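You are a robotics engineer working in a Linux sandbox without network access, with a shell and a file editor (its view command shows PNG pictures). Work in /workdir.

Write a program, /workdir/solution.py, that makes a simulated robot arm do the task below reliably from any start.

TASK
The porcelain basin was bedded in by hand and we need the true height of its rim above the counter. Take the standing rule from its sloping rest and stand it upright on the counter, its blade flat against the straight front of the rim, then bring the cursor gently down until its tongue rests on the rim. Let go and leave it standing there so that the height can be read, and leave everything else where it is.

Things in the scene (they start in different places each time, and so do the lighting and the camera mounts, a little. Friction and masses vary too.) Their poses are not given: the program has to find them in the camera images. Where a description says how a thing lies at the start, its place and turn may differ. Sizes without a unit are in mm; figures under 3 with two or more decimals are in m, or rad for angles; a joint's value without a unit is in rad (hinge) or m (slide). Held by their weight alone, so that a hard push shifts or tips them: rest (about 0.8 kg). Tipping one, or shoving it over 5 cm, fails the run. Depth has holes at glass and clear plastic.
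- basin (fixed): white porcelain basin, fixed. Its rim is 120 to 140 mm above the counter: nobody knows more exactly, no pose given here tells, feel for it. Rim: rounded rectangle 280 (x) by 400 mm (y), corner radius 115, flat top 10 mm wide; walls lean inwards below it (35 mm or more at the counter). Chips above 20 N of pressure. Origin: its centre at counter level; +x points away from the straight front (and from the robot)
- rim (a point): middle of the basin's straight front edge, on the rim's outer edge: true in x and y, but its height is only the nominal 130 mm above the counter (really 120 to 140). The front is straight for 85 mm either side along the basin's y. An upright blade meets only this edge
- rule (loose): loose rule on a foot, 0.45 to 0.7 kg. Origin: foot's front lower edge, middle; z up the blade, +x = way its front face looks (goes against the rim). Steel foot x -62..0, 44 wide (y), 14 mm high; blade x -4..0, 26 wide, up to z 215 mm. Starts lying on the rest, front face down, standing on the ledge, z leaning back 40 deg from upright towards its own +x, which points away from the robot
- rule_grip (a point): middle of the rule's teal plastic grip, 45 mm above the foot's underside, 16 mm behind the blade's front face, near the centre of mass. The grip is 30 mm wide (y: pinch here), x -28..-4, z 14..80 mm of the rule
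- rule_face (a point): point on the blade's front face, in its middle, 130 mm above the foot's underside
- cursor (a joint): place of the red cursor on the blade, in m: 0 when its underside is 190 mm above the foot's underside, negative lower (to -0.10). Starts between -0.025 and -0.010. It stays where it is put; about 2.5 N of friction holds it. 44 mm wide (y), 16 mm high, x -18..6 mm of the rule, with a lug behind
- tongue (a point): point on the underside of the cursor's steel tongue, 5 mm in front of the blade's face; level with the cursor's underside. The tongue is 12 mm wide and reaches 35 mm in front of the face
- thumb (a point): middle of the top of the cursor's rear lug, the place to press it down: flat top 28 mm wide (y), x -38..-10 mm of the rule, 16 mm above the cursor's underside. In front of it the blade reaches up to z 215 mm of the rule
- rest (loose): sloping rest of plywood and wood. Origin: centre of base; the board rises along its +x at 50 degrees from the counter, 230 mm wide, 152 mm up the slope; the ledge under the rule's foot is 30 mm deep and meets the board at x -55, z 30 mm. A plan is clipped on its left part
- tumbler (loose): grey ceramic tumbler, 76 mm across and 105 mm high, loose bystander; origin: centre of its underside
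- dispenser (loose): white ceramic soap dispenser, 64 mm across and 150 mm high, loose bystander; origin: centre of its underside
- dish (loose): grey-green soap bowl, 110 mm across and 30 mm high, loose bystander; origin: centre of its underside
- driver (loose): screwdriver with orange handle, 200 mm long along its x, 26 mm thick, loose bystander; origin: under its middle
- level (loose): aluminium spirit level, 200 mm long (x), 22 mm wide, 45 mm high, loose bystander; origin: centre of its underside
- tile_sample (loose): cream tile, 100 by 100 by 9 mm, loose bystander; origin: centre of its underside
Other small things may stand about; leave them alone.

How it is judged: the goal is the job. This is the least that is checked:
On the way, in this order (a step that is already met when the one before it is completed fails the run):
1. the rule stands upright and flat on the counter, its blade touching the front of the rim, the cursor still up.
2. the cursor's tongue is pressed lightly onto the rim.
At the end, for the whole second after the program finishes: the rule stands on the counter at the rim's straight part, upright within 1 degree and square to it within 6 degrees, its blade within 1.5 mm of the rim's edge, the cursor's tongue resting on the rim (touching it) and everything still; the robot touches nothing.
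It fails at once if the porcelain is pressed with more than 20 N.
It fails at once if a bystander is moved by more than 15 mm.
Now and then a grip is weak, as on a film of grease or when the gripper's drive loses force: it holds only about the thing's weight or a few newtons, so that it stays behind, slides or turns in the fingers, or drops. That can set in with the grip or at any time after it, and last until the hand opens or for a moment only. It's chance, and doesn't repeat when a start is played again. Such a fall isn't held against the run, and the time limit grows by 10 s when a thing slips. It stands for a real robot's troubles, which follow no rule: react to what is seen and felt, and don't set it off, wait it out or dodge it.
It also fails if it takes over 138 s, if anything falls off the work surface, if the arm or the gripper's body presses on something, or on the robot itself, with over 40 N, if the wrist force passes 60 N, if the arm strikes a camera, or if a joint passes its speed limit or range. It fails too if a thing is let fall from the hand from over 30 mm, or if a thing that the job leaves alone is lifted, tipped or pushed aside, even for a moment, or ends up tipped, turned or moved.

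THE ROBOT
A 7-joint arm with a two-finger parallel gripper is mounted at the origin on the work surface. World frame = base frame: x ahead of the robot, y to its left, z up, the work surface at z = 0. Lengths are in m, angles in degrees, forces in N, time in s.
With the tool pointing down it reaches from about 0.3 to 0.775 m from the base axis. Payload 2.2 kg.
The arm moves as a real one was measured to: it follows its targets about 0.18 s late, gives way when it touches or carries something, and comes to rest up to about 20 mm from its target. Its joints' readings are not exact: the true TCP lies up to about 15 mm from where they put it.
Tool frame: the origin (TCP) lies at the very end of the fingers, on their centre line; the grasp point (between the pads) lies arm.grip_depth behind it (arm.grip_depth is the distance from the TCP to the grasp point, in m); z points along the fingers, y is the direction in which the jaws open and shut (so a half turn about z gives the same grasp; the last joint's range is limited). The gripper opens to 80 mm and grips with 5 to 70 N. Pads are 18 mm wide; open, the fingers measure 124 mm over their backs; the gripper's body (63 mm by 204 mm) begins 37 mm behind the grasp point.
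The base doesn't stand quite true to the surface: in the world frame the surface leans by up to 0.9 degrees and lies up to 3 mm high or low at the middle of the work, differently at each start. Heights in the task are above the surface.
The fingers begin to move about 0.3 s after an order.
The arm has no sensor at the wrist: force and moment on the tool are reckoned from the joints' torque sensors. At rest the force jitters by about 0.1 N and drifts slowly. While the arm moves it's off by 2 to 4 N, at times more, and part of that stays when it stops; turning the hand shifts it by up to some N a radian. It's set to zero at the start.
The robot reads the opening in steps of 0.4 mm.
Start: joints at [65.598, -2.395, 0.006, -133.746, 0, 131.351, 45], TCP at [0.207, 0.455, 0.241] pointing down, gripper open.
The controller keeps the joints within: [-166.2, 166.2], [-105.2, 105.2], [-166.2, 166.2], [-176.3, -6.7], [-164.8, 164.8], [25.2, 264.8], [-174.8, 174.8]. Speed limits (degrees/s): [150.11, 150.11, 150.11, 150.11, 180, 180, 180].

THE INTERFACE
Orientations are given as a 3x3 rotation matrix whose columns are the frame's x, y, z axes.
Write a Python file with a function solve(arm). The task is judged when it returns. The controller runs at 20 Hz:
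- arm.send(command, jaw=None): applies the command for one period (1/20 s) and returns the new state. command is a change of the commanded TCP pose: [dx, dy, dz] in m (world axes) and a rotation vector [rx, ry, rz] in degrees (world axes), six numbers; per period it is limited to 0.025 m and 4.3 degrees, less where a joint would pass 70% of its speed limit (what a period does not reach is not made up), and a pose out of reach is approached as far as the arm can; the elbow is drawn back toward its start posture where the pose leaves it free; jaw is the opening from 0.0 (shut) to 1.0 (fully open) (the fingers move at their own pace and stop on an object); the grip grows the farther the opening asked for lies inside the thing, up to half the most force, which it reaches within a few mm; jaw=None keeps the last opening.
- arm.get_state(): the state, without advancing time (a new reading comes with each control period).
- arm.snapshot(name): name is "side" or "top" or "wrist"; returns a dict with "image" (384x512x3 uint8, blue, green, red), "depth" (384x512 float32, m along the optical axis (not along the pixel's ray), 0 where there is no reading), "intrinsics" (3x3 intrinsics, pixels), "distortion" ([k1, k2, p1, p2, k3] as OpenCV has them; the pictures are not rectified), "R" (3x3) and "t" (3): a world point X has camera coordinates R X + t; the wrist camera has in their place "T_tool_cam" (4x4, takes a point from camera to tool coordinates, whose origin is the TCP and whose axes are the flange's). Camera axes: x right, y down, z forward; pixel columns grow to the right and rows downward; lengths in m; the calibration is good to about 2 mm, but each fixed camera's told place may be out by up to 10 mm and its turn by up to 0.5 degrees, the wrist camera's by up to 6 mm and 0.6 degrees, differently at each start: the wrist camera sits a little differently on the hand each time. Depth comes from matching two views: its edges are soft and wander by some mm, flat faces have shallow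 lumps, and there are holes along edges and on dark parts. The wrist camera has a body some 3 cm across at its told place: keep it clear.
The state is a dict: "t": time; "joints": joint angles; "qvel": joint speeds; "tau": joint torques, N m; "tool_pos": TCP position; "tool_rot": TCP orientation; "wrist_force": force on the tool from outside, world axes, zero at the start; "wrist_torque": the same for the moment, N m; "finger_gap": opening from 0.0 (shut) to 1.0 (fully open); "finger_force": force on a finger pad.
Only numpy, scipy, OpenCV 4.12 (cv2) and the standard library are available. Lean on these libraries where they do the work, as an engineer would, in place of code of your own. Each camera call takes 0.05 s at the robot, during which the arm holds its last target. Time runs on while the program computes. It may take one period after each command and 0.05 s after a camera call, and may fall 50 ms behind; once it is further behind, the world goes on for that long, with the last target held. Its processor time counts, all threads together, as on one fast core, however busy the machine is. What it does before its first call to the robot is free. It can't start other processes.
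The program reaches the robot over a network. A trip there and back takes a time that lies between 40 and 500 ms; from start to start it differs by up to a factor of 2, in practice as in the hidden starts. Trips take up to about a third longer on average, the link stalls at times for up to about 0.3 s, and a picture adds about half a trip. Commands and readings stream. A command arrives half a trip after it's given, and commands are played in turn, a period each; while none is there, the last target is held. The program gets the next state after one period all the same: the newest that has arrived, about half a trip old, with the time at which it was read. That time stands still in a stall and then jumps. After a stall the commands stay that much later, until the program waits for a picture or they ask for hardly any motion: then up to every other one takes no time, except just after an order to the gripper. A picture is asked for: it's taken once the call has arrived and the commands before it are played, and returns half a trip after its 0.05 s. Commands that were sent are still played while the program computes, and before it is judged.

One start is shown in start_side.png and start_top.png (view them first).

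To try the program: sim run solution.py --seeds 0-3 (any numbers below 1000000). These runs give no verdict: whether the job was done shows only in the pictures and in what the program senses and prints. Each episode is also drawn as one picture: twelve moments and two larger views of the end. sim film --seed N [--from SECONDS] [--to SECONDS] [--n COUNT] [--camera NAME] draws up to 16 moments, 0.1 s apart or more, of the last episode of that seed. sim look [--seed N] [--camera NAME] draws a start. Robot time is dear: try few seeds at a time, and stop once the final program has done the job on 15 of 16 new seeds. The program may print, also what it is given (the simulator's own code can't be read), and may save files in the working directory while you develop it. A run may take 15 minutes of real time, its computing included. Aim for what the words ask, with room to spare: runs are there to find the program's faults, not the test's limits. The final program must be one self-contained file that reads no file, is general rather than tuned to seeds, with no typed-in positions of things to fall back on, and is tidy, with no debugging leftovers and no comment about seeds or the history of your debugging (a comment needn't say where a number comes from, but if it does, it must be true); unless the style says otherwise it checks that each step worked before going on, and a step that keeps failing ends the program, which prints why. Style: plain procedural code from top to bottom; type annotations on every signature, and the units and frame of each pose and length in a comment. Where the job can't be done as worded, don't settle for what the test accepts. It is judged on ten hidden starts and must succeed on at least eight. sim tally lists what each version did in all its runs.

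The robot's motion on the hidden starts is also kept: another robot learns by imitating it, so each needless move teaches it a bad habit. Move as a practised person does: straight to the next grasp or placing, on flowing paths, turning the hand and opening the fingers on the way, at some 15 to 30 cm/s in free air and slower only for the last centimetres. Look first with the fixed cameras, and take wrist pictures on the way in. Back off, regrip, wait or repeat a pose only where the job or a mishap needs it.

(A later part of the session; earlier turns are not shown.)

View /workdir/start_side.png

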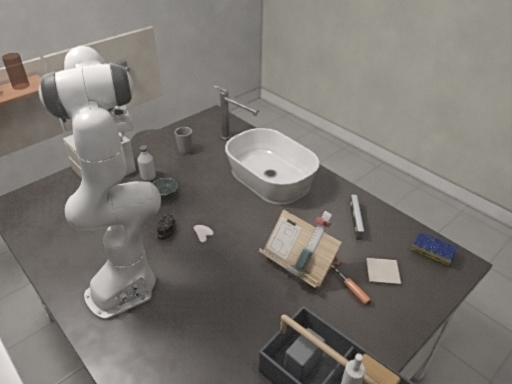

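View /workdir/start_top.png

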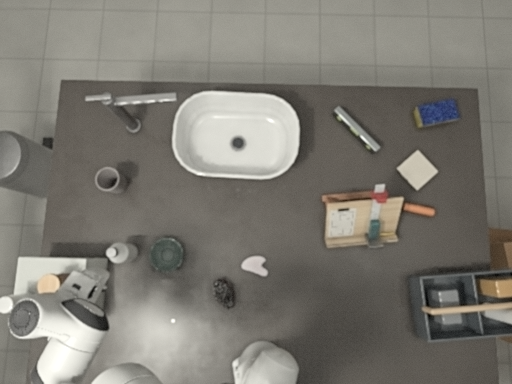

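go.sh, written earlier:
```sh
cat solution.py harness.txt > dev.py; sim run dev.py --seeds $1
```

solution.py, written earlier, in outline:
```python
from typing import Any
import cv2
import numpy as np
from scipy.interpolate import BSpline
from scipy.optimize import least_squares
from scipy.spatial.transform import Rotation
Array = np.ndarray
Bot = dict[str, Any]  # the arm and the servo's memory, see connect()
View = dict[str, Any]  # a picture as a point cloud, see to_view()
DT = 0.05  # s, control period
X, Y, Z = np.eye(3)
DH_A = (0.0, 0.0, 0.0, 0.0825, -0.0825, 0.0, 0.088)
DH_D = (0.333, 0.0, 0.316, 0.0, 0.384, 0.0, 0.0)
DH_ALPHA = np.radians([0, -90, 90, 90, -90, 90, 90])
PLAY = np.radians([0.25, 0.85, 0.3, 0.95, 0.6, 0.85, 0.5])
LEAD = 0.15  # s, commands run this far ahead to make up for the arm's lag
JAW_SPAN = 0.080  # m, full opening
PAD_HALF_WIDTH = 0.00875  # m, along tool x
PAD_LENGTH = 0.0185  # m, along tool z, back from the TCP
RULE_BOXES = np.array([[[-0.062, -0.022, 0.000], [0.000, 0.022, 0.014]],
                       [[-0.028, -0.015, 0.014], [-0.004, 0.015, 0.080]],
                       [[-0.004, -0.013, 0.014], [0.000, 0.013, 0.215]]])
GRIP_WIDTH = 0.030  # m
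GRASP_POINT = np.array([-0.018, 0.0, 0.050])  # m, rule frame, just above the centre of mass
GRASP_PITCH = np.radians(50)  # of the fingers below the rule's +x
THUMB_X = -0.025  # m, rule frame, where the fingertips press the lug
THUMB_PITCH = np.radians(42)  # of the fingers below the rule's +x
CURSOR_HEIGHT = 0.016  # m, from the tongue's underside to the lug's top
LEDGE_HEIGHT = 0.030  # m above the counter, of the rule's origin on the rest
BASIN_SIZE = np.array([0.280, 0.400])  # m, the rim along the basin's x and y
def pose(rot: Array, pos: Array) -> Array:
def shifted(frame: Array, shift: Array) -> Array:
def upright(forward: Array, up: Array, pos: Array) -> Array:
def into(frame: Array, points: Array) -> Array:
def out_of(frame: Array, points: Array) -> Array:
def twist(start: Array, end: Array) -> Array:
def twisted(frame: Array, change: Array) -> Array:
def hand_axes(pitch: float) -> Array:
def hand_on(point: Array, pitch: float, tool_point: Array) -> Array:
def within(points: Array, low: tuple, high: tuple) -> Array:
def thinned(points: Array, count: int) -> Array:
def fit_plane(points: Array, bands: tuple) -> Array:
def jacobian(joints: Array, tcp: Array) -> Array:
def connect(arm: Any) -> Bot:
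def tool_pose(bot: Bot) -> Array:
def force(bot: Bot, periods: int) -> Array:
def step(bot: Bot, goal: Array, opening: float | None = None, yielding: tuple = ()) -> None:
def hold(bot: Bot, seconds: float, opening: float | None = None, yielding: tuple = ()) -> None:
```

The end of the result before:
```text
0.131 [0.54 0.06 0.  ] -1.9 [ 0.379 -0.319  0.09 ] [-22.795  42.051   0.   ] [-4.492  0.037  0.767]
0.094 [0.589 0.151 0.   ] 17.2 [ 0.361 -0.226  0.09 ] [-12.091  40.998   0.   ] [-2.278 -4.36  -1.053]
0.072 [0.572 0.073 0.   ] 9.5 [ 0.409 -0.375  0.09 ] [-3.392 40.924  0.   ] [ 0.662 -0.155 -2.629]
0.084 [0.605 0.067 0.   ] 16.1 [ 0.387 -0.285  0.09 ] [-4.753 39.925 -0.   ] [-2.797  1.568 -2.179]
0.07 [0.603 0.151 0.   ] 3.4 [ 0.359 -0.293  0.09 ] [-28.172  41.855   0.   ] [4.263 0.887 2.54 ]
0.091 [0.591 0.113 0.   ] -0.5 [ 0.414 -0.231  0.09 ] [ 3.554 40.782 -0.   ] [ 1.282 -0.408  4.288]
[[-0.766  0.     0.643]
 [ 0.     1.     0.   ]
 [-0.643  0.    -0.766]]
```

```bash
cd /workdir; cat > show.py <<'E'
import pickle,sys,numpy as np,cv2
from solution import *
np.set_printoptions(precision=1,suppress=True,linewidth=220,floatmode='fixed')
L=pickle.load(open(sys.argv[1],'rb'));b=L['bot'];G=b['goals'][14:];mk={}
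for i,n in L['marks']: mk[i]=mk.get(i,'')+' '+n
lo,hi,ev=(int(a) for a in sys.argv[2:5]) if len(sys.argv)>2 else (0,9999,4)
f=lambda v:' '.join('%6.1f'%x for x in v)
for i,(c,j,s,trim,play) in enumerate(L['steps']):
    if not lo<=i<hi: continue
    if i in mk: print('---',mk[i])
    if i%ev: continue
    T=pose(s['tool_rot'],s['tool_pos']);e=twist(G[i],T)
    R=np.eye(3);p=T[:3,3];g=G[i][:3,3]
    if 'dbg' in b and i>[m for m,n in L['marks'] if n=='look2'][0]:
        site,held=b['dbg'];R=site[:3,:3];p=into(site,p)-held[:3,3];g=into(site,g)-held[:3,3]
    print('%3d %5.2f'%(i,s['t']),'g',f(g*1e3),'|e',f(e[:3]@R*1e3),'|r',f(np.degrees(e[3:]@R)),'|tr',f(trim[:3]@R*1e3),'|F',f(s['wrist_force']@R),'|%4.1f %4.1f|'%(s['finger_gap']*80,s['finger_force']),s['joints'].round().astype(int))
E
sh go.sh 0; sh go.sh 114
```

```text
seed 0: ran (27.97 s, 0.17 s of it while the program computed)
  peaks (forces smoothed over 0.04 s; joint_speed as a share of its limit): {'wrist_N': 13.44, 'joint_speed': 0.58}
  printed:
    mount [-2.76  1.6  -2.18] rule [  2.63 -13.76   6.67] [-0.98 -1.33  0.18]
    False
    rule [-0.06 -7.27 -3.22] [-0.3   0.22 -0.23] site [-3.28 -1.15 13.9 ] [ 1.34 -1.58 -1.72] 0.12391806095997984
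    Traceback (most recent call last):
      File "/workdir/dev.py", line 539, in solve
        try: _solve(_A(arm))
             ~~~~~~^^^^^^^^^
      File "/workdir/dev.py", line 498, in solve
        site, rim = fit_site(view, site, rule)
                    ~~~~~~~~^^^^^^^^^^^^^^^^^^
      File "/workdir/dev.py", line 388, in fit_site
        counter = fit_counter(view["points"][into(guess, view["points"])[:, 0] < 0.01])
      File "/workdir/dev.py", line 274, in fit_counter
        a, b, c = fit_plane(thinned(points[np.abs(points[:, 2]) < 0.035], 3000),
                  ~~~~~~~~~^^^^^^^^^^^^^^^^^^^^^^^^^^^^^^^^^^^^^^^^^^^^^^^^^^^^^
      File "/workdir/dev.py", line 118, in fit_plane
        raise RuntimeError("too little of a surface is in view to measure it")
    RuntimeError: too little of a surface is in view to measure it
    
    data/r_23ade3d0.pkl
seed 0 drawn, picture: /workdir/pics/film_9_0.png
1 run
seed 114: ran (39.15 s, 0.22 s of it while the program computed)
  peaks (forces smoothed over 0.04 s; joint_speed as a share of its limit): {'wrist_N': 24.72, 'joint_speed': 0.7}
  printed:
    mount [-2.11 -0.66  3.02] rule [15.98 -0.15  7.58] [-2.1  -1.61  0.38]
    False
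    rule [-12.35 -22.6   -3.62] [ -5.28   2.39 -20.02] site [11.41  1.33  6.85] [-1.22 -1.79 -1.53] 0.12186993201551259
    site [-7.5  -0.75 -6.64] [-0.39  1.1   1.32] 0.12181690996637655 rule [ -5.15  -1.55 189.93] [-2.31 -8.75 -1.15] 0.11648517346970463
    Traceback (most recent call last):
      File "/workdir/dev.py", line 539, in solve
        try: _solve(_A(arm))
             ~~~~~~^^^^^^^^^
      File "/workdir/dev.py", line 518, in solve
        site, rim = fit_site(view, site, rule)
                    ~~~~~~~~^^^^^^^^^^^^^^^^^^
      File "/workdir/dev.py", line 388, in fit_site
        counter = fit_counter(view["points"][into(guess, view["points"])[:, 0] < 0.01])
      File "/workdir/dev.py", line 274, in fit_counter
        a, b, c = fit_plane(thinned(points[np.abs(points[:, 2]) < 0.035], 3000),
                  ~~~~~~~~~^^^^^^^^^^^^^^^^^^^^^^^^^^^^^^^^^^^^^^^^^^^^^^^^^^^^^
      File "/workdir/dev.py", line 118, in fit_plane
        raise RuntimeError("too little of a surface is in view to measure it")
    RuntimeError: too little of a surface is in view to measure it
    
    data/r_3fd1fd83.pkl
seed 114 drawn, picture: /workdir/pics/film_10_114.png
1 run
```

View /workdir/pics/film_9_0.png

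View /workdir/pics/film_10_114.png

```bash
cd /workdir; python3 show.py data/r_23ade3d0.pkl 60 999 3
```

```bash
cd /workdir; python3 show.py data/r_3fd1fd83.pkl 50 999 5; cat > shots.py <<'E'
import pickle,sys,numpy as np,cv2
rows=[]
for f in sys.argv[1:]:
    L=pickle.load(open(f,'rb'));im=[p['image'] for n,_,p,_ in L['shots'] if n=='wrist'][-4:]
    rows.append(np.hstack(im+[im[0]*0]*(4-len(im))))
cv2.imwrite('pics/a.png',np.vstack(rows))
E
python3 shots.py data/r_23ade3d0.pkl data/r_3fd1fd83.pkl
```

View /workdir/pics/a.png

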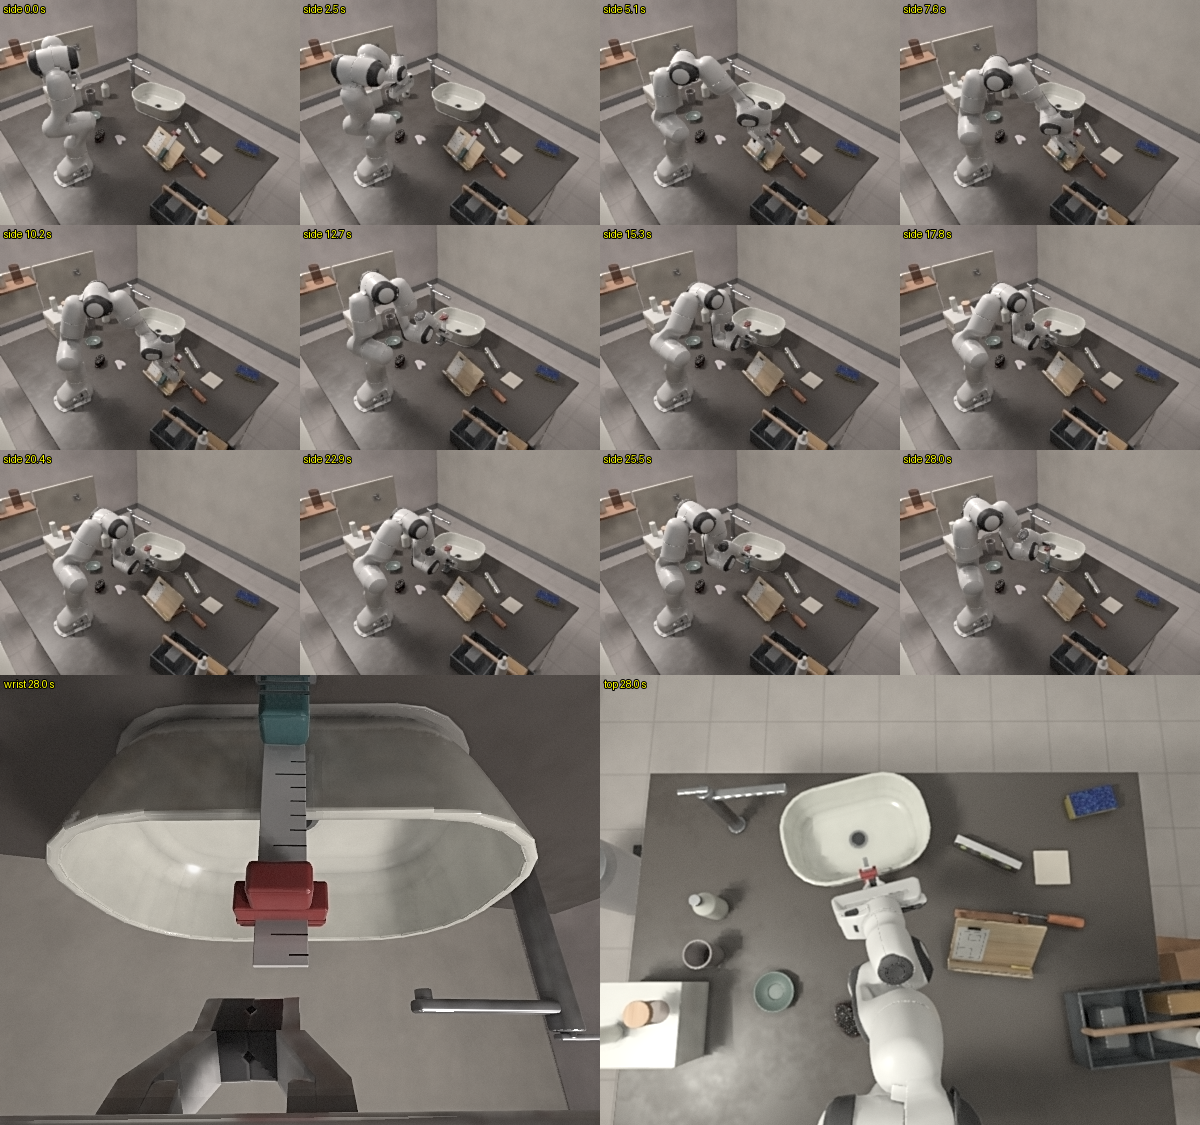

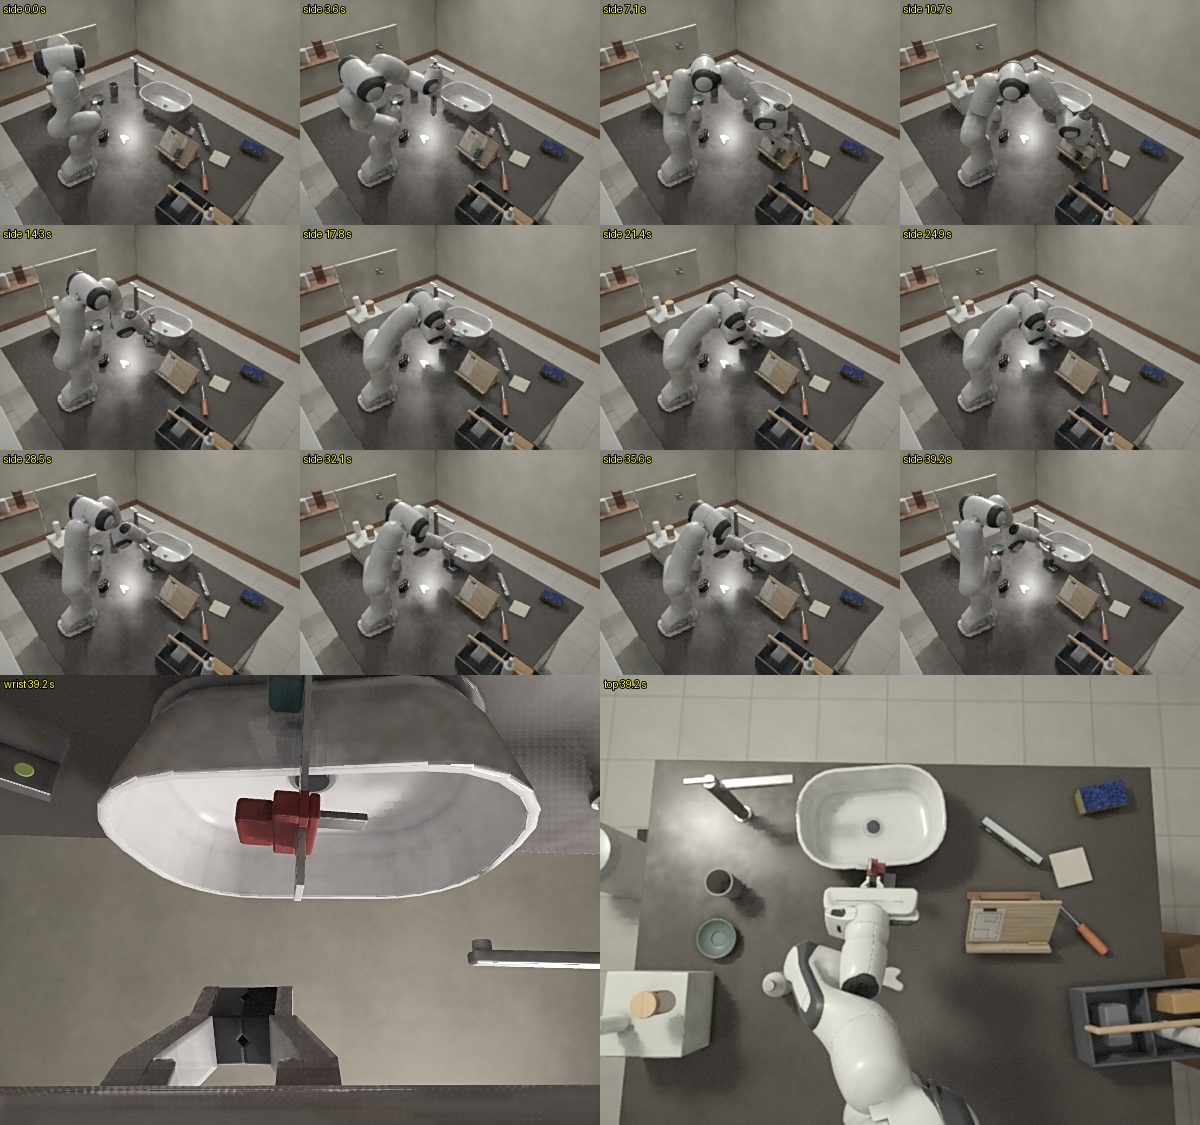

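```text
 60  3.54 g  384.2 -121.3  226.5 |e  -16.7  106.5    3.1 |r   -0.6    1.9  -15.2 |tr   -1.0   -0.5    0.9 |F   -5.4   -2.2   -0.6 |79.8  0.0| [  30  -27  -33 -156  -19  129  -83]
 63  3.73 g  385.1 -155.9  220.5 |e  -18.9  106.4    7.4 |r    0.1    2.1  -14.9 |tr   -0.9   -0.5    1.0 |F   -6.0   -2.8   -0.6 |79.8  0.0| [  27  -27  -36 -156  -20  129  -92]
 66  3.88 g  385.0 -190.5  212.5 |e  -18.8  118.3   15.7 |r    0.6    1.9  -15.1 |tr   -0.7   -0.5    1.1 |F   -5.7   -1.6   -0.3 |79.8  0.0| [  25  -27  -37 -155  -20  129 -100]
 69  3.95 g  383.9 -224.7  201.4 |e  -16.3  138.2   26.6 |r    0.9    1.5  -17.0 |tr   -0.5   -0.5    1.1 |F   -6.3   -2.6    0.1 |79.8  0.0| [  24  -27  -38 -155  -20  130 -104]
 72  4.14 g  381.8 -256.9  184.8 |e   -8.8  127.3   40.2 |r    1.3   -0.0  -14.8 |tr   -0.4   -0.6    1.1 |F   -6.4   -2.1    0.2 |79.8  0.0| [  21  -24  -42 -153  -20  133 -117]
 75  4.32 g  379.7 -278.2  162.9 |e   -0.2  106.6   58.3 |r    1.3   -1.0  -12.5 |tr   -0.3   -0.5    1.1 |F   -6.8   -2.8   -0.2 |79.8  0.0| [  19  -20  -45 -150  -18  135 -128]
 78  4.44 g  379.0 -283.8  145.9 |e    3.8   82.6   69.7 |r    1.2   -1.2   -9.7 |tr   -0.2   -0.5    1.1 |F   -5.4   -5.5   -0.1 |79.8  0.0| [  19  -16  -48 -148  -15  137 -138]
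 81  4.62 g  378.9 -284.0  141.1 |e    3.6   44.1   60.6 |r    1.4   -1.5   -5.1 |tr   -0.2   -0.5    1.0 |F   -6.7   -4.6    0.2 |79.8  0.0| [  17  -10  -50 -145   -8  139 -152]
---  look1
 84  5.52 g  379.1 -284.2  140.8 |e   -4.1    4.2   -7.2 |r    0.4    1.4    0.9 |tr   -0.2   -0.5    1.1 |F   -5.8   -5.8   -0.5 |79.8  0.0| [  -2    7  -34 -143    6  147 -172]
 87  5.63 g  381.2 -286.3  136.8 |e   -6.1    6.1   -2.8 |r    0.6    1.5    0.9 |tr    0.0   -0.7    1.4 |F   -6.2   -5.0   -0.6 |79.8  0.0| [  -2    7  -34 -143    6  147 -172]
 90  5.82 g  385.6 -291.0  125.5 |e  -10.4   11.0    8.5 |r    0.9    2.0    0.8 |tr    0.5   -1.3    2.1 |F   -6.0   -4.7   -0.7 |79.8  0.0| [  -2    7  -34 -143    6  147 -172]
 93  5.96 g  389.8 -295.3  108.7 |e  -14.5   15.4   25.3 |r    1.2    2.4    0.8 |tr    1.2   -2.0    2.8 |F   -5.7   -5.0   -0.8 |79.8  0.0| [  -2    7  -34 -143    6  147 -172]
 96  6.12 g  392.0 -297.4   91.8 |e  -16.3   16.2   42.5 |r    1.3    2.4    0.6 |tr    1.8   -2.6    3.3 |F   -6.7   -4.2   -2.0 |79.8  0.0| [  -3    7  -33 -143    6  147 -172]
 99  6.22 g  392.6 -298.0   81.2 |e  -10.7   12.1   57.2 |r    0.6    1.4    0.6 |tr    2.0   -2.8    3.6 |F   -6.6   -6.0   -0.9 |78.0  0.0| [  -5    7  -32 -142    6  148 -172]
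102  6.48 g  392.7 -298.0   78.2 |e    0.9    3.1   56.6 |r   -0.7   -0.7    0.1 |tr    1.8   -2.7    3.4 |F   -5.8   -5.0    1.4 |60.3  0.0| [ -12    8  -24 -141    7  151 -172]
---  settle
105  6.56 g  392.7 -298.0   78.2 |e    2.6    0.5   47.7 |r   -1.1   -1.0   -0.1 |tr    1.3   -2.4    3.1 |F   -6.6   -4.9   -0.1 |60.3  0.0| [ -15   10  -21 -141    7  153 -172]
108  6.71 g  392.7 -298.0   78.2 |e    3.6   -3.0   25.7 |r   -1.4   -0.8   -0.2 |tr    0.7   -2.1    2.3 |F   -5.2   -4.5   -0.5 |59.9  0.0| [ -20   13  -16 -140    7  156 -172]
111  6.92 g  392.7 -298.0   78.2 |e    3.9   -3.4    6.3 |r   -1.2   -0.4   -0.2 |tr    0.1   -1.4    2.1 |F   -5.9   -4.5   -0.5 |59.9  0.0| [ -24   16  -12 -140    7  158 -172]
114  7.03 g  392.7 -298.0   78.2 |e    4.3   -2.8    5.5 |r   -1.0   -0.4   -0.2 |tr   -0.6   -0.9    1.6 |F   -5.9   -5.8   -1.2 |59.9  0.0| [ -24   16  -12 -140    7  158 -172]
117  7.20 g  392.7 -298.0   78.2 |e    4.2   -2.0    4.9 |r   -0.8   -0.4   -0.2 |tr   -1.4   -0.4    0.7 |F   -5.4   -3.7   -0.5 |59.9  0.0| [ -25   16  -11 -140    7  158 -172]
120  7.37 g  392.7 -298.0   78.2 |e    2.3   -0.2    3.5 |r   -0.2    0.0   -0.3 |tr   -2.1   -0.1   -0.1 |F   -5.8   -4.9   -0.0 |59.9  0.0| [ -26   16  -10 -140    7  157 -172]
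123  7.53 g  392.7 -298.0   78.2 |e    1.3    1.4    2.4 |r    0.3    0.2   -0.4 |tr   -2.4   -0.2   -0.7 |F   -4.4   -4.6   -0.2 |59.9  0.0| [ -27   16   -9 -140    7  157 -172]
126  7.64 g  392.7 -298.0   78.2 |e    1.0    2.1    1.9 |r    0.6    0.2   -0.4 |tr   -2.6   -0.5   -1.1 |F   -4.6   -4.3   -0.6 |59.9  0.0| [ -27   16   -9 -140    7  157 -172]
129  7.81 g  392.7 -298.0   78.2 |e   -2.9    4.9   -0.9 |r    1.3    0.7   -0.6 |tr   -2.7   -1.0   -1.3 |F   -5.2   -5.5   -0.2 |59.9  0.0| [ -28   16   -8 -140    7  156 -172]
132  7.95 g  392.7 -298.0   78.2 |e   -7.6    8.1   -4.3 |r    1.8    1.1   -0.7 |tr   -1.8   -2.1   -0.9 |F   -6.7   -4.9   -0.2 |59.9  0.0| [ -29   16   -7 -140    7  156 -172]
135  8.12 g  392.7 -298.0   78.2 |e   -9.0    9.0   -5.4 |r    2.0    1.2   -0.6 |tr   -0.3   -3.7   -0.1 |F   -5.1   -4.3   -0.0 |59.9  0.0| [ -30   16   -7 -141    7  156 -172]
138  8.20 g  392.7 -298.0   78.2 |e   -8.7    8.3   -5.2 |r    1.9    1.1   -0.5 |tr    1.3   -5.2    0.9 |F   -5.5   -5.0    0.2 |59.9  0.0| [ -30   16   -7 -141    7  156 -172]
141  8.35 g  392.7 -298.0   78.2 |e   -8.9    6.6   -4.9 |r    1.6    1.0   -0.2 |tr    2.8   -6.6    1.8 |F   -5.9   -5.6    0.2 |59.9  0.0| [ -30   16   -6 -141    6  157 -172]
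---  close
144  8.57 g  392.7 -298.0   78.2 |e   -8.9    3.2   -4.1 |r    0.8    1.0    0.7 |tr    4.5   -7.3    2.7 |F   -6.3   -4.8   -0.8 |59.9  0.0| [ -31   16   -6 -141    5  157 -172]
147  8.70 g  392.7 -298.0   78.2 |e   -4.5    0.9   -1.7 |r    0.2    0.3    1.0 |tr    6.0   -7.4    3.3 |F   -6.7   -4.2   -0.2 |59.9  0.0| [ -31   16   -6 -140    5  158 -172]
150  8.88 g  392.7 -298.0   78.2 |e    4.3   -5.1    4.6 |r   -0.7   -0.7    1.1 |tr    6.2   -7.4    3.2 |F   -5.8   -4.4   -0.9 |59.9  0.0| [ -31   16   -6 -139    4  158 -172]
153  9.03 g  392.7 -298.0   78.2 |e    6.8   -7.6    6.7 |r   -1.1   -1.0    1.2 |tr    5.1   -7.4    2.2 |F   -7.2   -6.0   -0.9 |59.9  0.0| [ -31   16   -6 -139    4  158 -172]
156  9.16 g  392.7 -298.0   78.2 |e    7.9   -8.6    7.5 |r   -1.3   -1.2    1.2 |tr    3.7   -7.3    1.0 |F   -6.0   -4.5   -0.6 |59.9  0.0| [ -31   16   -6 -139    4  159 -172]
159  9.32 g  392.7 -298.0   78.2 |e    9.5   -8.9    8.2 |r   -1.5   -1.4    1.1 |tr    2.1   -7.1   -0.4 |F   -6.0   -4.5    0.3 |59.9  0.0| [ -31   16   -6 -139    4  159 -171]
162  9.45 g  392.7 -298.0   78.2 |e   10.3   -8.5    8.4 |r   -1.5   -1.4    0.9 |tr    0.2   -7.0   -1.8 |F   -6.5   -4.9   -1.0 |51.6  0.0| [ -31   16   -5 -139    3  159 -171]
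165  9.57 g  392.7 -298.0   78.2 |e   10.3   -7.6    8.1 |r   -1.3   -1.4    0.5 |tr   -1.8   -6.9   -3.3 |F   -6.6   -1.6    3.5 |40.3  1.9| [ -32   16   -5 -139    3  159 -171]
---  carry
168  9.78 g  392.7 -298.0   78.3 |e   10.0   -5.3    7.3 |r   -0.9   -1.2   -0.3 |tr   -3.7   -6.5   -4.7 |F   -3.0   -3.6    4.2 |29.8 34.9| [ -32   16   -4 -139    3  158 -170]
171  9.93 g  392.7 -298.0   82.5 |e   10.0   -5.3    3.0 |r   -0.8   -1.2   -0.3 |tr   -5.5   -5.5   -6.0 |F   -2.8   -3.9    7.3 |29.8 34.9| [ -32   16   -4 -139    3  158 -170]
174 10.07 g  392.6 -297.0   98.8 |e   10.0   -6.3  -13.5 |r   -0.6   -1.1   -0.1 |tr   -7.3   -4.6   -7.2 |F   -2.2   -5.2    8.3 |29.8 34.8| [ -33   16   -4 -139    3  158 -170]
177 10.22 g  392.3 -291.4  126.7 |e   10.2  -11.9  -41.4 |r   -0.3    0.1    1.2 |tr   -8.9   -3.7   -7.2 |F    0.1   -6.2    9.7 |29.8 34.8| [ -33   16   -3 -139    3  158 -170]
180 10.38 g  392.1 -278.4  154.4 |e    9.9  -24.9  -69.2 |r    0.4    2.9    4.0 |tr   -9.8   -3.2   -7.1 |F    0.3   -6.0    9.3 |29.8 34.8| [ -34   16   -3 -139    3  158 -170]
183 10.53 g  392.5 -260.6  174.8 |e    6.5  -42.4  -89.1 |r    1.6    7.3    7.3 |tr  -10.2   -3.0   -7.1 |F   -3.6   -6.2   -3.3 |29.8 34.9| [ -34   16   -3 -139    3  157 -170]
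186 10.60 g  393.8 -240.0  189.2 |e    2.3  -61.9 -102.2 |r    2.9   12.3   10.3 |tr  -10.3   -2.9   -7.1 |F   -3.4   -6.0   -5.4 |29.8 34.9| [ -34   16   -3 -139    3  156 -170]
189 10.81 g  396.4 -217.5  199.6 |e   -7.7  -78.1  -88.4 |r    4.8   17.5   10.9 |tr  -10.3   -2.8   -6.9 |F   -6.4   -5.5   -7.1 |29.8 34.9| [ -34   11   -3 -140    3  152 -168]
192 10.98 g  400.6 -193.7  207.0 |e   -8.6  -88.7  -52.9 |r    4.5   18.9    7.8 |tr  -10.2   -2.8   -6.9 |F   -5.6   -6.2   -5.8 |29.8 34.9| [ -34    3   -2 -144    3  152 -163]
195 11.12 g  406.9 -169.1  211.8 |e  -11.9  -90.9  -32.0 |r    4.5   19.6    4.1 |tr  -10.2   -2.7   -7.0 |F   -5.4   -4.5   -4.6 |29.8 34.9| [ -33   -3   -1 -148    6  155 -160]
198 11.26 g  416.2 -143.4  213.7 |e  -20.6  -92.6  -23.1 |r    4.6   19.9   -0.2 |tr  -10.3   -2.7   -7.0 |F   -6.6   -4.4   -6.1 |29.8 34.9| [ -31   -7    1 -153    8  159 -156]
201 11.38 g  428.4 -117.2  212.9 |e  -32.1  -97.2  -17.9 |r    4.4   19.3   -4.9 |tr  -10.3   -2.7   -7.0 |F   -6.2   -2.8   -6.7 |29.8 34.9| [ -29  -10    2 -158   11  165 -154]
204 11.54 g  442.8  -91.2  210.0 |e  -43.1  -95.7  -10.5 |r    3.7   16.2   -9.3 |tr  -10.3   -2.8   -6.8 |F   -4.8   -4.2   -8.1 |29.8 34.9| [ -24  -12    2 -162   16  173 -154]
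207 11.65 g  458.6  -65.9  205.6 |e  -54.8 -100.7   -2.8 |r    3.2   13.7  -13.2 |tr  -10.2   -2.8   -6.7 |F   -4.7   -4.5   -7.5 |29.8 34.9| [ -18  -13    0 -165   19  179 -154]
210 11.86 g  475.3  -41.3  200.1 |e  -62.8  -86.6    7.6 |r    1.6    7.9  -14.2 |tr  -10.2   -2.8   -6.5 |F   -5.6   -3.7   -8.6 |29.8 34.9| [  -2  -13  -10 -169   21  191 -154]
213 12.03 g  492.4  -17.6  194.0 |e  -70.8  -79.5   15.6 |r    0.9    4.3  -14.3 |tr  -10.0   -2.9   -6.5 |F   -5.2   -3.6   -8.5 |29.8 34.9| [  11  -13  -20 -171   16  197 -151]
216 12.17 g  509.9    5.5  187.4 |e  -80.5  -78.8   14.8 |r    1.3    3.0  -15.1 |tr   -9.8   -3.1   -6.4 |F   -5.3   -4.5   -9.7 |29.8 34.9| [  18  -10  -27 -171    6  201 -144]
219 12.32 g  526.7   26.9  180.8 |e  -88.7  -78.1   10.0 |r    0.9    2.0  -15.4 |tr   -9.5   -3.2   -6.3 |F   -8.0   -3.7   -9.7 |29.8 34.9| [  22   -6  -31 -170   -4  204 -137]
222 12.47 g  539.0   42.1  175.9 |e  -77.4  -76.2   16.4 |r    0.2    0.1  -14.5 |tr   -9.2   -3.4   -6.1 |F   -3.7   -6.3   -7.6 |29.8 34.9| [  22   -2  -31 -166  -13  205 -131]
225 12.62 g  544.6   48.9  173.6 |e  -61.7  -62.6   17.6 |r   -0.3   -0.5  -11.8 |tr   -9.0   -3.5   -6.0 |F   -5.5   -6.1   -8.1 |29.8 34.9| [  22    2  -30 -162  -21  205 -125]
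228 12.78 g  545.4   50.0  173.3 |e  -43.7  -35.6   11.2 |r   -0.3   -0.1   -7.0 |tr   -8.8   -3.6   -5.9 |F   -3.4   -5.3   -8.4 |29.8 34.9| [  18    6  -26 -157  -31  205 -118]
---  look2
231 13.73 g  -46.0   -1.3  101.7 |e   -8.6   -0.3  -12.9 |r    1.0    2.3   -0.8 |tr   -9.4   -1.4   -5.0 |F   -6.2   -4.7   -8.3 |29.8 34.9| [   3   15  -11 -146  -46  203 -107]
234 13.88 g  -42.5   -1.1   96.2 |e  -12.1   -0.4   -7.5 |r    0.9    2.7   -0.6 |tr   -8.9   -1.6   -3.7 |F   -6.3   -4.5   -8.2 |29.8 34.9| [   3   15  -11 -146  -46  203 -107]
237 13.99 g  -35.1   -0.9   84.0 |e  -19.5   -0.7    4.8 |r    0.9    3.4   -0.2 |tr   -7.5   -1.5   -2.0 |F   -6.6   -4.4   -8.2 |29.8 34.9| [   3   15  -11 -146  -46  203 -107]
240 14.18 g  -25.7   -0.5   66.3 |e  -27.7   -2.6   23.2 |r    0.6    4.1    0.0 |tr   -5.7   -1.4   -0.9 |F   -6.6   -4.5   -7.7 |29.8 34.9| [   3   15  -10 -146  -45  203 -108]
243 14.32 g  -17.1   -0.3   46.8 |e  -31.3   -5.9   45.1 |r    0.2    4.0   -0.1 |tr   -4.8   -1.1   -0.3 |F   -6.0   -5.3   -8.2 |29.8 34.9| [   3   15  -10 -146  -41  203 -111]
246 14.49 g  -10.6   -0.1   27.3 |e  -32.3   -7.4   59.3 |r    0.2    3.2   -0.4 |tr   -4.5   -0.8   -0.1 |F   -5.5   -5.0   -6.9 |29.8 34.9| [   4   16   -9 -146  -35  206 -115]
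249 14.64 g   -7.2   -0.0   12.8 |e  -30.5   -5.6   57.8 |r    0.5    2.2   -0.7 |tr   -4.3   -0.6   -0.0 |F   -6.4   -5.3   -8.6 |29.8 34.9| [   5   20   -9 -146  -30  209 -119]
252 14.81 g   -6.1   -0.0    6.0 |e  -21.6   -3.0   40.1 |r    0.6    1.3   -1.0 |tr   -4.0   -0.5    0.0 |F   -6.0   -4.3   -6.5 |29.8 34.9| [   6   26   -8 -143  -25  213 -122]
255 14.96 g   -6.0    0.0    5.0 |e  -13.7   -2.2   18.7 |r    0.6    0.8   -1.0 |tr   -3.7   -0.4    0.1 |F   -6.0   -4.1   -8.4 |29.8 34.9| [   6   31   -7 -141  -22  215 -124]
---  hover
258 15.07 g   -6.0    0.0    5.0 |e  -10.1   -1.8    4.3 |r    0.5    0.7   -1.0 |tr   -3.1   -0.3    0.2 |F   -5.8   -4.9   -8.8 |29.8 34.9| [   6   33   -7 -139  -20  216 -125]
261 15.22 g   -6.0    0.0    5.0 |e   -6.8   -0.6   -5.9 |r    0.4    0.3   -0.8 |tr   -2.1   -0.1    0.5 |F   -5.4   -4.8   -6.4 |29.8 34.9| [   6   36   -6 -138  -19  218 -126]
264 15.39 g   -6.0    0.0    5.0 |e   -4.7   -0.4   -5.7 |r    0.3   -0.0   -0.6 |tr   -1.2   -0.0    1.5 |F   -6.2   -5.1   -9.4 |29.8 34.9| [   5   36   -5 -138  -19  218 -127]
267 15.56 g   -6.0    0.0    5.0 |e   -4.3   -0.7   -5.4 |r    0.3   -0.2   -0.5 |tr   -0.3    0.1    2.5 |F   -6.5   -5.8   -9.0 |29.8 34.9| [   4   36   -4 -138  -18  218 -128]
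270 15.70 g   -6.0    0.0    5.0 |e   -3.9   -0.1   -5.2 |r    0.2   -0.3   -0.2 |tr    0.4    0.2    3.5 |F   -4.7   -4.5   -8.3 |29.8 34.9| [   4   36   -3 -138  -18  218 -128]
273 15.86 g   -6.0    0.0    5.0 |e   -3.3    2.5   -5.0 |r    0.2   -0.4    0.4 |tr    1.1    0.1    4.4 |F   -6.9   -4.2   -8.1 |29.8 34.9| [   3   36   -2 -138  -18  218 -129]
---  land
276 15.99 g   -6.0   -0.0    4.6 |e   -1.3    4.0   -3.4 |r    0.1   -0.5    0.8 |tr    1.6   -0.5    5.0 |F   -6.9   -4.3   -9.1 |29.8 34.9| [   2   36   -1 -137  -18  218 -130]
279 16.13 g   -6.0   -0.0    3.4 |e    3.0    3.2    2.9 |r    0.1   -1.0    0.9 |tr    1.5   -1.2    5.0 |F   -6.2   -4.6   -8.7 |29.8 34.9| [   1   35   -1 -137  -18  217 -130]
282 16.30 g   -6.0   -0.0    2.2 |e    5.2    2.7    7.5 |r    0.1   -1.0    0.8 |tr    0.8   -1.7    5.0 |F   -9.2   -4.6   -8.7 |29.8 34.9| [   1   35    0 -137  -17  217 -131]
285 16.40 g   -6.0   -0.0    1.0 |e    5.2    2.7    8.7 |r    0.1   -1.0    0.8 |tr   -0.1   -2.2    5.0 |F  -11.1   -4.2   -7.8 |29.8 34.9| [   0   35    1 -137  -17  216 -131]
288 16.59 g   -6.0   -0.0   -0.2 |e    4.7    1.4    8.5 |r    0.3   -0.6    0.2 |tr   -1.1   -2.7    5.0 |F   -8.2   -3.5   -7.9 |29.8 34.9| [   0   35    1 -137  -16  216 -132]
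291 16.71 g   -6.0   -0.0   -1.4 |e    2.8   -2.1    5.4 |r    0.2    0.2   -0.6 |tr   -1.7   -2.6    5.0 |F   -5.5   -4.0   -8.9 |29.8 34.9| [   0   35    1 -137  -15  215 -132]
294 16.79 g   -6.0   -0.0   -2.6 |e    1.4   -3.3    3.5 |r    0.1    0.6   -0.8 |tr   -2.2   -2.2    5.0 |F   -5.6   -5.3   -9.8 |29.8 34.9| [   0   35    1 -137  -14  215 -133]
297 16.97 g   -6.0   -0.0   -3.8 |e    0.3   -3.6    2.5 |r    0.0    0.8   -0.9 |tr   -2.3   -1.6    5.0 |F   -6.0   -5.3   -2.7 |29.8 34.9| [  -1   35    2 -137  -14  215 -133]
300 17.17 g   -6.0   -0.0   -4.2 |e   -0.2   -3.4    2.5 |r   -0.2    0.9   -0.8 |tr   -2.3   -1.0    5.0 |F   -4.3   -4.8    2.3 |29.8 34.8| [  -1   35    2 -137  -13  215 -134]
303 17.33 g   -6.0   -0.0   -4.2 |e   -0.6   -3.3    2.7 |r   -0.3    0.8   -0.8 |tr   -2.3   -0.4    5.0 |F   -3.9   -5.7   -2.7 |29.8 34.9| [  -1   35    2 -137  -13  215 -134]
306 17.48 g   -6.0   -0.0   -4.2 |e   -2.6   -2.9    2.7 |r   -0.3    0.6   -0.6 |tr   -2.1    0.2    5.0 |F   -5.6   -6.8   -3.4 |29.8 34.9| [  -1   35    3 -138  -13  216 -135]
309 17.62 g   -6.0   -0.0   -4.2 |e   -3.0   -2.5    2.8 |r   -0.4    0.5   -0.3 |tr   -1.6    0.7    5.0 |F   -6.5   -6.1   -6.5 |29.8 34.9| [  -2   35    3 -138  -13  216 -135]
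312 17.81 g   -6.0   -0.0   -4.2 |e   -2.8   -0.8    2.9 |r   -0.4    0.5    0.2 |tr   -1.0    1.1    5.0 |F   -5.9   -4.9   -5.0 |29.8 34.9| [  -2   35    4 -138  -13  216 -136]
---  push
315 17.96 g   -5.7   -0.0   -4.2 |e   -2.8    1.0    2.9 |r   -0.3    0.4    0.4 |tr   -0.7    1.1    5.0 |F   -5.3   -6.1   -4.7 |29.8 34.9| [  -3   36    4 -138  -13  216 -136]
318 18.11 g   -5.0   -0.0   -4.2 |e   -3.3    2.2    3.0 |r   -0.1    0.3    0.5 |tr   -0.7    0.9    5.0 |F   -5.1   -5.5   -6.3 |29.8 34.9| [  -3   36    5 -138  -13  216 -136]
321 18.22 g   -4.2   -0.0   -4.2 |e   -3.9    3.1    3.1 |r    0.0    0.2    0.5 |tr   -0.7    0.4    5.0 |F   -6.5   -5.6   -8.6 |29.8 34.9| [  -3   36    5 -138  -13  216 -136]
324 18.38 g   -3.5   -0.0   -4.2 |e   -4.4    4.3    3.3 |r    0.3    0.1    0.5 |tr   -0.7   -0.2    5.0 |F   -6.1   -6.0   -7.8 |29.8 34.9| [  -4   36    6 -138  -13  216 -136]
327 18.55 g   -2.7   -0.0   -4.2 |e   -5.1    4.6    3.3 |r    0.6    0.1    0.4 |tr   -0.7   -1.0    5.0 |F   -5.5   -5.9   -7.1 |29.8 34.9| [  -4   36    6 -138  -13  216 -136]
330 18.70 g   -2.0   -0.0   -4.2 |e   -5.7    4.2    3.4 |r    0.7    0.0    0.2 |tr   -0.7   -1.8    5.0 |F   -6.1   -5.2   -8.1 |29.8 34.9| [  -4   36    6 -138  -13  216 -136]
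333 18.80 g   -1.2   -0.0   -4.2 |e   -6.1    3.1    3.4 |r    0.8    0.0   -0.2 |tr   -0.7   -2.5    5.0 |F   -6.1   -4.2   -7.7 |29.8 34.9| [  -4   36    6 -138  -12  216 -136]
336 18.94 g   -0.5   -0.0   -4.2 |e   -6.4    0.9    3.4 |r    0.8   -0.0   -0.8 |tr   -0.7   -2.9    5.0 |F   -5.1   -5.3   -7.6 |29.8 34.9| [  -4   36    6 -138  -12  216 -136]
339 19.16 g    0.3   -0.0   -4.2 |e   -6.7   -0.5    3.3 |r    0.6   -0.0   -0.8 |tr   -0.7   -2.9    5.0 |F   -5.5   -3.9   -6.1 |29.8 34.9| [  -4   36    6 -138  -11  216 -137]
342 19.24 g    1.0   -0.0   -4.2 |e   -7.4   -0.7    3.2 |r    0.4   -0.0   -0.7 |tr   -0.7   -2.8    5.0 |F   -5.8   -3.0   -5.5 |29.8 34.9| [  -4   36    6 -138  -11  216 -137]
345 19.38 g    1.8   -0.0   -4.2 |e   -7.9   -1.3    3.2 |r    0.1   -0.1   -0.5 |tr   -0.7   -2.7    5.0 |F   -6.9   -3.8   -6.7 |29.8 34.9| [  -4   36    6 -138  -11  216 -138]
348 19.59 g    2.5   -0.0   -4.2 |e   -8.0   -2.1    3.1 |r   -0.1   -0.1   -0.4 |tr   -0.7   -2.4    5.0 |F   -5.0   -3.1   -5.3 |29.8 34.9| [  -4   36    6 -137  -11  216 -138]
351 19.69 g    3.3   -0.0   -4.2 |e   -8.5   -2.3    3.0 |r   -0.3   -0.1   -0.3 |tr   -0.7   -2.0    5.0 |F   -5.7   -3.9   -4.3 |29.8 34.9| [  -4   36    6 -137  -11  216 -138]
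354 19.83 g    4.0   -0.0   -4.2 |e   -8.8   -2.1    2.9 |r   -0.5   -0.0    0.1 |tr   -0.7   -1.6    5.0 |F   -6.3   -4.5   -5.5 |29.8 34.9| [  -4   36    6 -137  -11  216 -139]
357 20.03 g    4.8   -0.0   -4.2 |e   -8.5   -1.3    2.9 |r   -0.8   -0.0    0.5 |tr   -0.7   -1.2    5.0 |F   -6.3   -4.7   -5.2 |29.8 34.9| [  -4   36    6 -137  -11  216 -139]
360 20.19 g    5.5   -0.0   -4.2 |e   -7.9    0.8    2.8 |r   -0.7   -0.0    0.7 |tr   -0.7   -1.1    5.0 |F   -5.8   -5.8   -5.9 |29.8 34.9| [  -4   36    7 -137  -11  216 -139]
363 20.34 g    6.3   -0.0   -4.2 |e   -8.2    2.0    2.9 |r   -0.6   -0.0    0.8 |tr   -0.7   -1.4    5.0 |F   -9.5   -6.2   -5.0 |29.8 34.9| [  -5   36    7 -137  -11  216 -139]
366 20.44 g    7.0   -0.0   -4.2 |e   -9.0    2.0    2.9 |r   -0.5    0.0    0.7 |tr   -0.7   -1.7    5.0 |F   -8.5   -6.1   -5.3 |29.8 34.9| [  -5   36    7 -137  -11  216 -139]
369 20.65 g    7.8   -0.0   -4.2 |e   -9.8    1.7    2.9 |r   -0.3    0.0    0.6 |tr   -0.7   -2.1    5.0 |F   -7.7   -5.8   -5.5 |29.8 34.9| [  -5   36    8 -137  -11  215 -139]
372 20.80 g    8.5   -0.0   -4.2 |e  -10.5    1.8    2.9 |r   -0.2    0.0    0.6 |tr   -0.7   -2.4    5.0 |F   -8.6   -5.4   -4.7 |29.8 34.8| [  -5   36    8 -137  -11  215 -139]
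375 20.96 g    9.3   -0.0   -4.2 |e  -11.3    1.7    2.9 |r   -0.1    0.1    0.5 |tr   -0.7   -2.7    5.0 |F   -8.8   -5.0   -4.6 |29.8 34.9| [  -6   36    8 -137  -11  215 -139]
378 21.04 g   10.0   -0.0   -4.2 |e  -12.0    1.6    3.0 |r   -0.1    0.1    0.5 |tr   -0.7   -3.0    5.0 |F   -9.4   -4.7   -4.4 |29.8 34.9| [  -6   36    8 -137  -11  215 -139]
381 21.25 g   10.8   -0.0   -4.2 |e  -12.7    1.2    3.0 |r    0.0    0.1    0.3 |tr   -0.7   -3.2    5.0 |F  -12.5   -3.0   -1.3 |29.8 34.8| [  -6   36    8 -137  -11  215 -139]
384 21.38 g   11.3   -0.0   -4.2 |e  -13.1    1.0    3.0 |r    0.1    0.1    0.0 |tr   -0.7   -3.4    5.0 |F  -15.4   -2.0    0.4 |29.8 34.8| [  -6   36    8 -137  -10  215 -139]
387 21.54 g   11.3   -0.0   -4.2 |e  -13.0    0.9    3.0 |r    0.1    0.1   -0.0 |tr   -0.7   -3.6    5.0 |F  -16.2   -2.1    0.2 |29.8 34.8| [  -6   36    8 -137  -10  215 -139]
390 21.67 g   11.3   -0.0   -4.2 |e  -13.0    0.9    3.0 |r    0.1    0.1   -0.1 |tr   -0.7   -3.8    5.0 |F  -16.7   -2.3    0.0 |29.8 34.8| [  -6   36    8 -137  -10  215 -139]
393 21.85 g   11.3   -0.0   -4.2 |e  -13.0    0.8    3.0 |r    0.1    0.1   -0.1 |tr   -0.7   -3.9    5.0 |F  -16.9   -1.3    0.9 |29.8 34.8| [  -6   36    8 -137  -10  215 -139]
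396 21.98 g   11.3   -0.0   -4.2 |e  -13.0    0.8    3.0 |r    0.2    0.1   -0.2 |tr   -0.7   -4.1    5.0 |F  -17.1   -1.1    1.6 |29.8 34.8| [  -6   36    8 -137  -10  215 -139]
399 22.15 g   11.3   -0.0   -4.2 |e  -13.0    0.7    3.0 |r    0.1    0.1   -0.2 |tr   -0.7   -4.2    5.0 |F  -17.2   -0.9    1.5 |29.8 34.8| [  -6   36    8 -137  -10  215 -139]
---  look3 open
402 23.05 g   11.3   -0.0   -4.2 |e  -13.0    0.7    3.1 |r    0.1    0.1   -0.1 |tr   -0.7   -4.2    5.0 |F  -17.2   -0.9    1.5 |29.8 34.8| [  -6   36    8 -137  -10  215 -139]
405 23.24 g   11.3   -0.0   -4.2 |e  -13.0    0.7    3.0 |r    0.1    0.1   -0.1 |tr   -0.7   -4.2    5.0 |F  -17.3   -0.9    1.5 |29.8 34.8| [  -6   36    8 -137  -10  215 -139]
408 23.39 g   11.3   -0.0   -4.2 |e  -13.0    0.7    3.0 |r    0.1    0.1   -0.1 |tr   -0.7   -4.2    5.0 |F  -17.3   -0.8    1.3 |29.8 34.8| [  -6   36    8 -137  -10  215 -139]
411 23.43 g   11.3   -0.0   -4.2 |e  -13.0    0.7    3.0 |r    0.1    0.1   -0.1 |tr   -0.7   -4.2    5.0 |F  -17.2   -0.8    1.5 |29.8 34.8| [  -6   36    8 -137  -10  215 -139]
414 23.69 g   11.3   -0.0   -4.2 |e  -11.9    0.4    3.7 |r    0.0   -0.1   -0.1 |tr   -0.7   -4.2    5.0 |F   -8.0   -5.0   -2.1 |31.6  0.0| [  -6   36    8 -137  -10  215 -139]
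417 23.81 g   11.3   -0.0   -4.2 |e   -4.3   -2.1    9.2 |r   -0.2   -1.0   -0.2 |tr   -0.7   -4.2    5.0 |F   -4.7   -4.6   -2.9 |41.8  0.0| [  -6   36    8 -136  -10  215 -139]
---  back
420 23.97 g   11.2   -0.0   -4.2 |e   -0.4   -4.8   12.0 |r   -0.4   -1.5   -0.3 |tr   -0.7   -4.0    4.3 |F   -8.8   -4.9   -4.6 |53.9  0.9| [  -6   36    8 -135  -10  215 -139]
423 24.06 g    8.3   -0.0   -2.5 |e    2.3   -5.4   10.1 |r   -0.4   -1.4   -0.3 |tr   -0.6   -3.1    2.1 |F   -6.4   -5.6   -4.3 |55.0  0.5| [  -6   36    8 -135  -10  215 -139]
426 24.06 g   -2.6   -0.0    4.7 |e   13.2   -5.3    3.0 |r   -0.4   -1.4   -0.3 |tr   -0.6   -2.1    0.0 |F   -6.4   -5.6   -4.3 |55.0  0.5| [  -6   36    8 -135  -10  215 -139]
429 24.42 g  -20.8   -0.2   19.9 |e   31.5   -5.2  -12.2 |r   -0.5   -1.0   -0.2 |tr   -1.3   -1.2   -1.5 |F   -6.3   -6.6   -2.7 |55.0  0.6| [  -6   36    8 -135  -10  215 -139]
432 24.52 g  -38.9   -0.5   42.6 |e   49.6   -5.0  -35.0 |r   -0.6    0.0   -0.3 |tr   -1.8   -0.6   -2.5 |F   -7.1   -5.3   -2.8 |55.0  0.6| [  -6   36    8 -135  -10  215 -139]
435 24.64 g  -50.7   -0.9   69.0 |e   61.7   -4.4  -61.3 |r   -0.7    1.4   -0.4 |tr   -2.1   -0.3   -2.9 |F   -8.5   -5.8   -2.1 |55.0  1.2| [  -6   36    8 -135  -10  215 -139]
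438 24.89 g  -55.1   -1.5   97.5 |e   62.5    1.9  -92.3 |r   -0.3    3.5   -0.1 |tr   -2.2   -0.2   -3.1 |F   -5.7   -4.2   -4.5 |55.0  0.0| [  -6   36    9 -136  -10  215 -139]
441 25.01 g  -52.1   -1.9  125.9 |e   52.8    2.3 -114.1 |r   -0.3    4.1   -0.3 |tr   -2.4   -0.2   -3.1 |F   -4.9   -5.3   -4.0 |55.0  0.0| [  -7   35    9 -137  -10  216 -139]
444 25.12 g  -44.6   -2.1  148.3 |e   32.1    1.4 -124.4 |r   -0.5    4.2   -0.3 |tr   -2.7   -0.2   -3.0 |F   -5.1   -5.3   -4.7 |55.0  0.0| [  -8   32    9 -141  -11  217 -139]
447 25.32 g  -38.8   -2.2  159.9 |e    2.1   -0.6 -103.2 |r   -0.6    3.0    0.2 |tr   -3.0   -0.2   -2.9 |F   -6.1   -4.5   -3.5 |55.0  0.0| [ -11   26   10 -147  -14  218 -138]
450 25.46 g  -37.1   -2.2  162.8 |e   -9.8   -1.1  -75.4 |r   -0.4    1.2    0.4 |tr   -3.2   -0.1   -2.8 |F   -6.3   -5.2   -4.0 |55.0  0.0| [ -13   20   11 -150  -17  218 -136]
```

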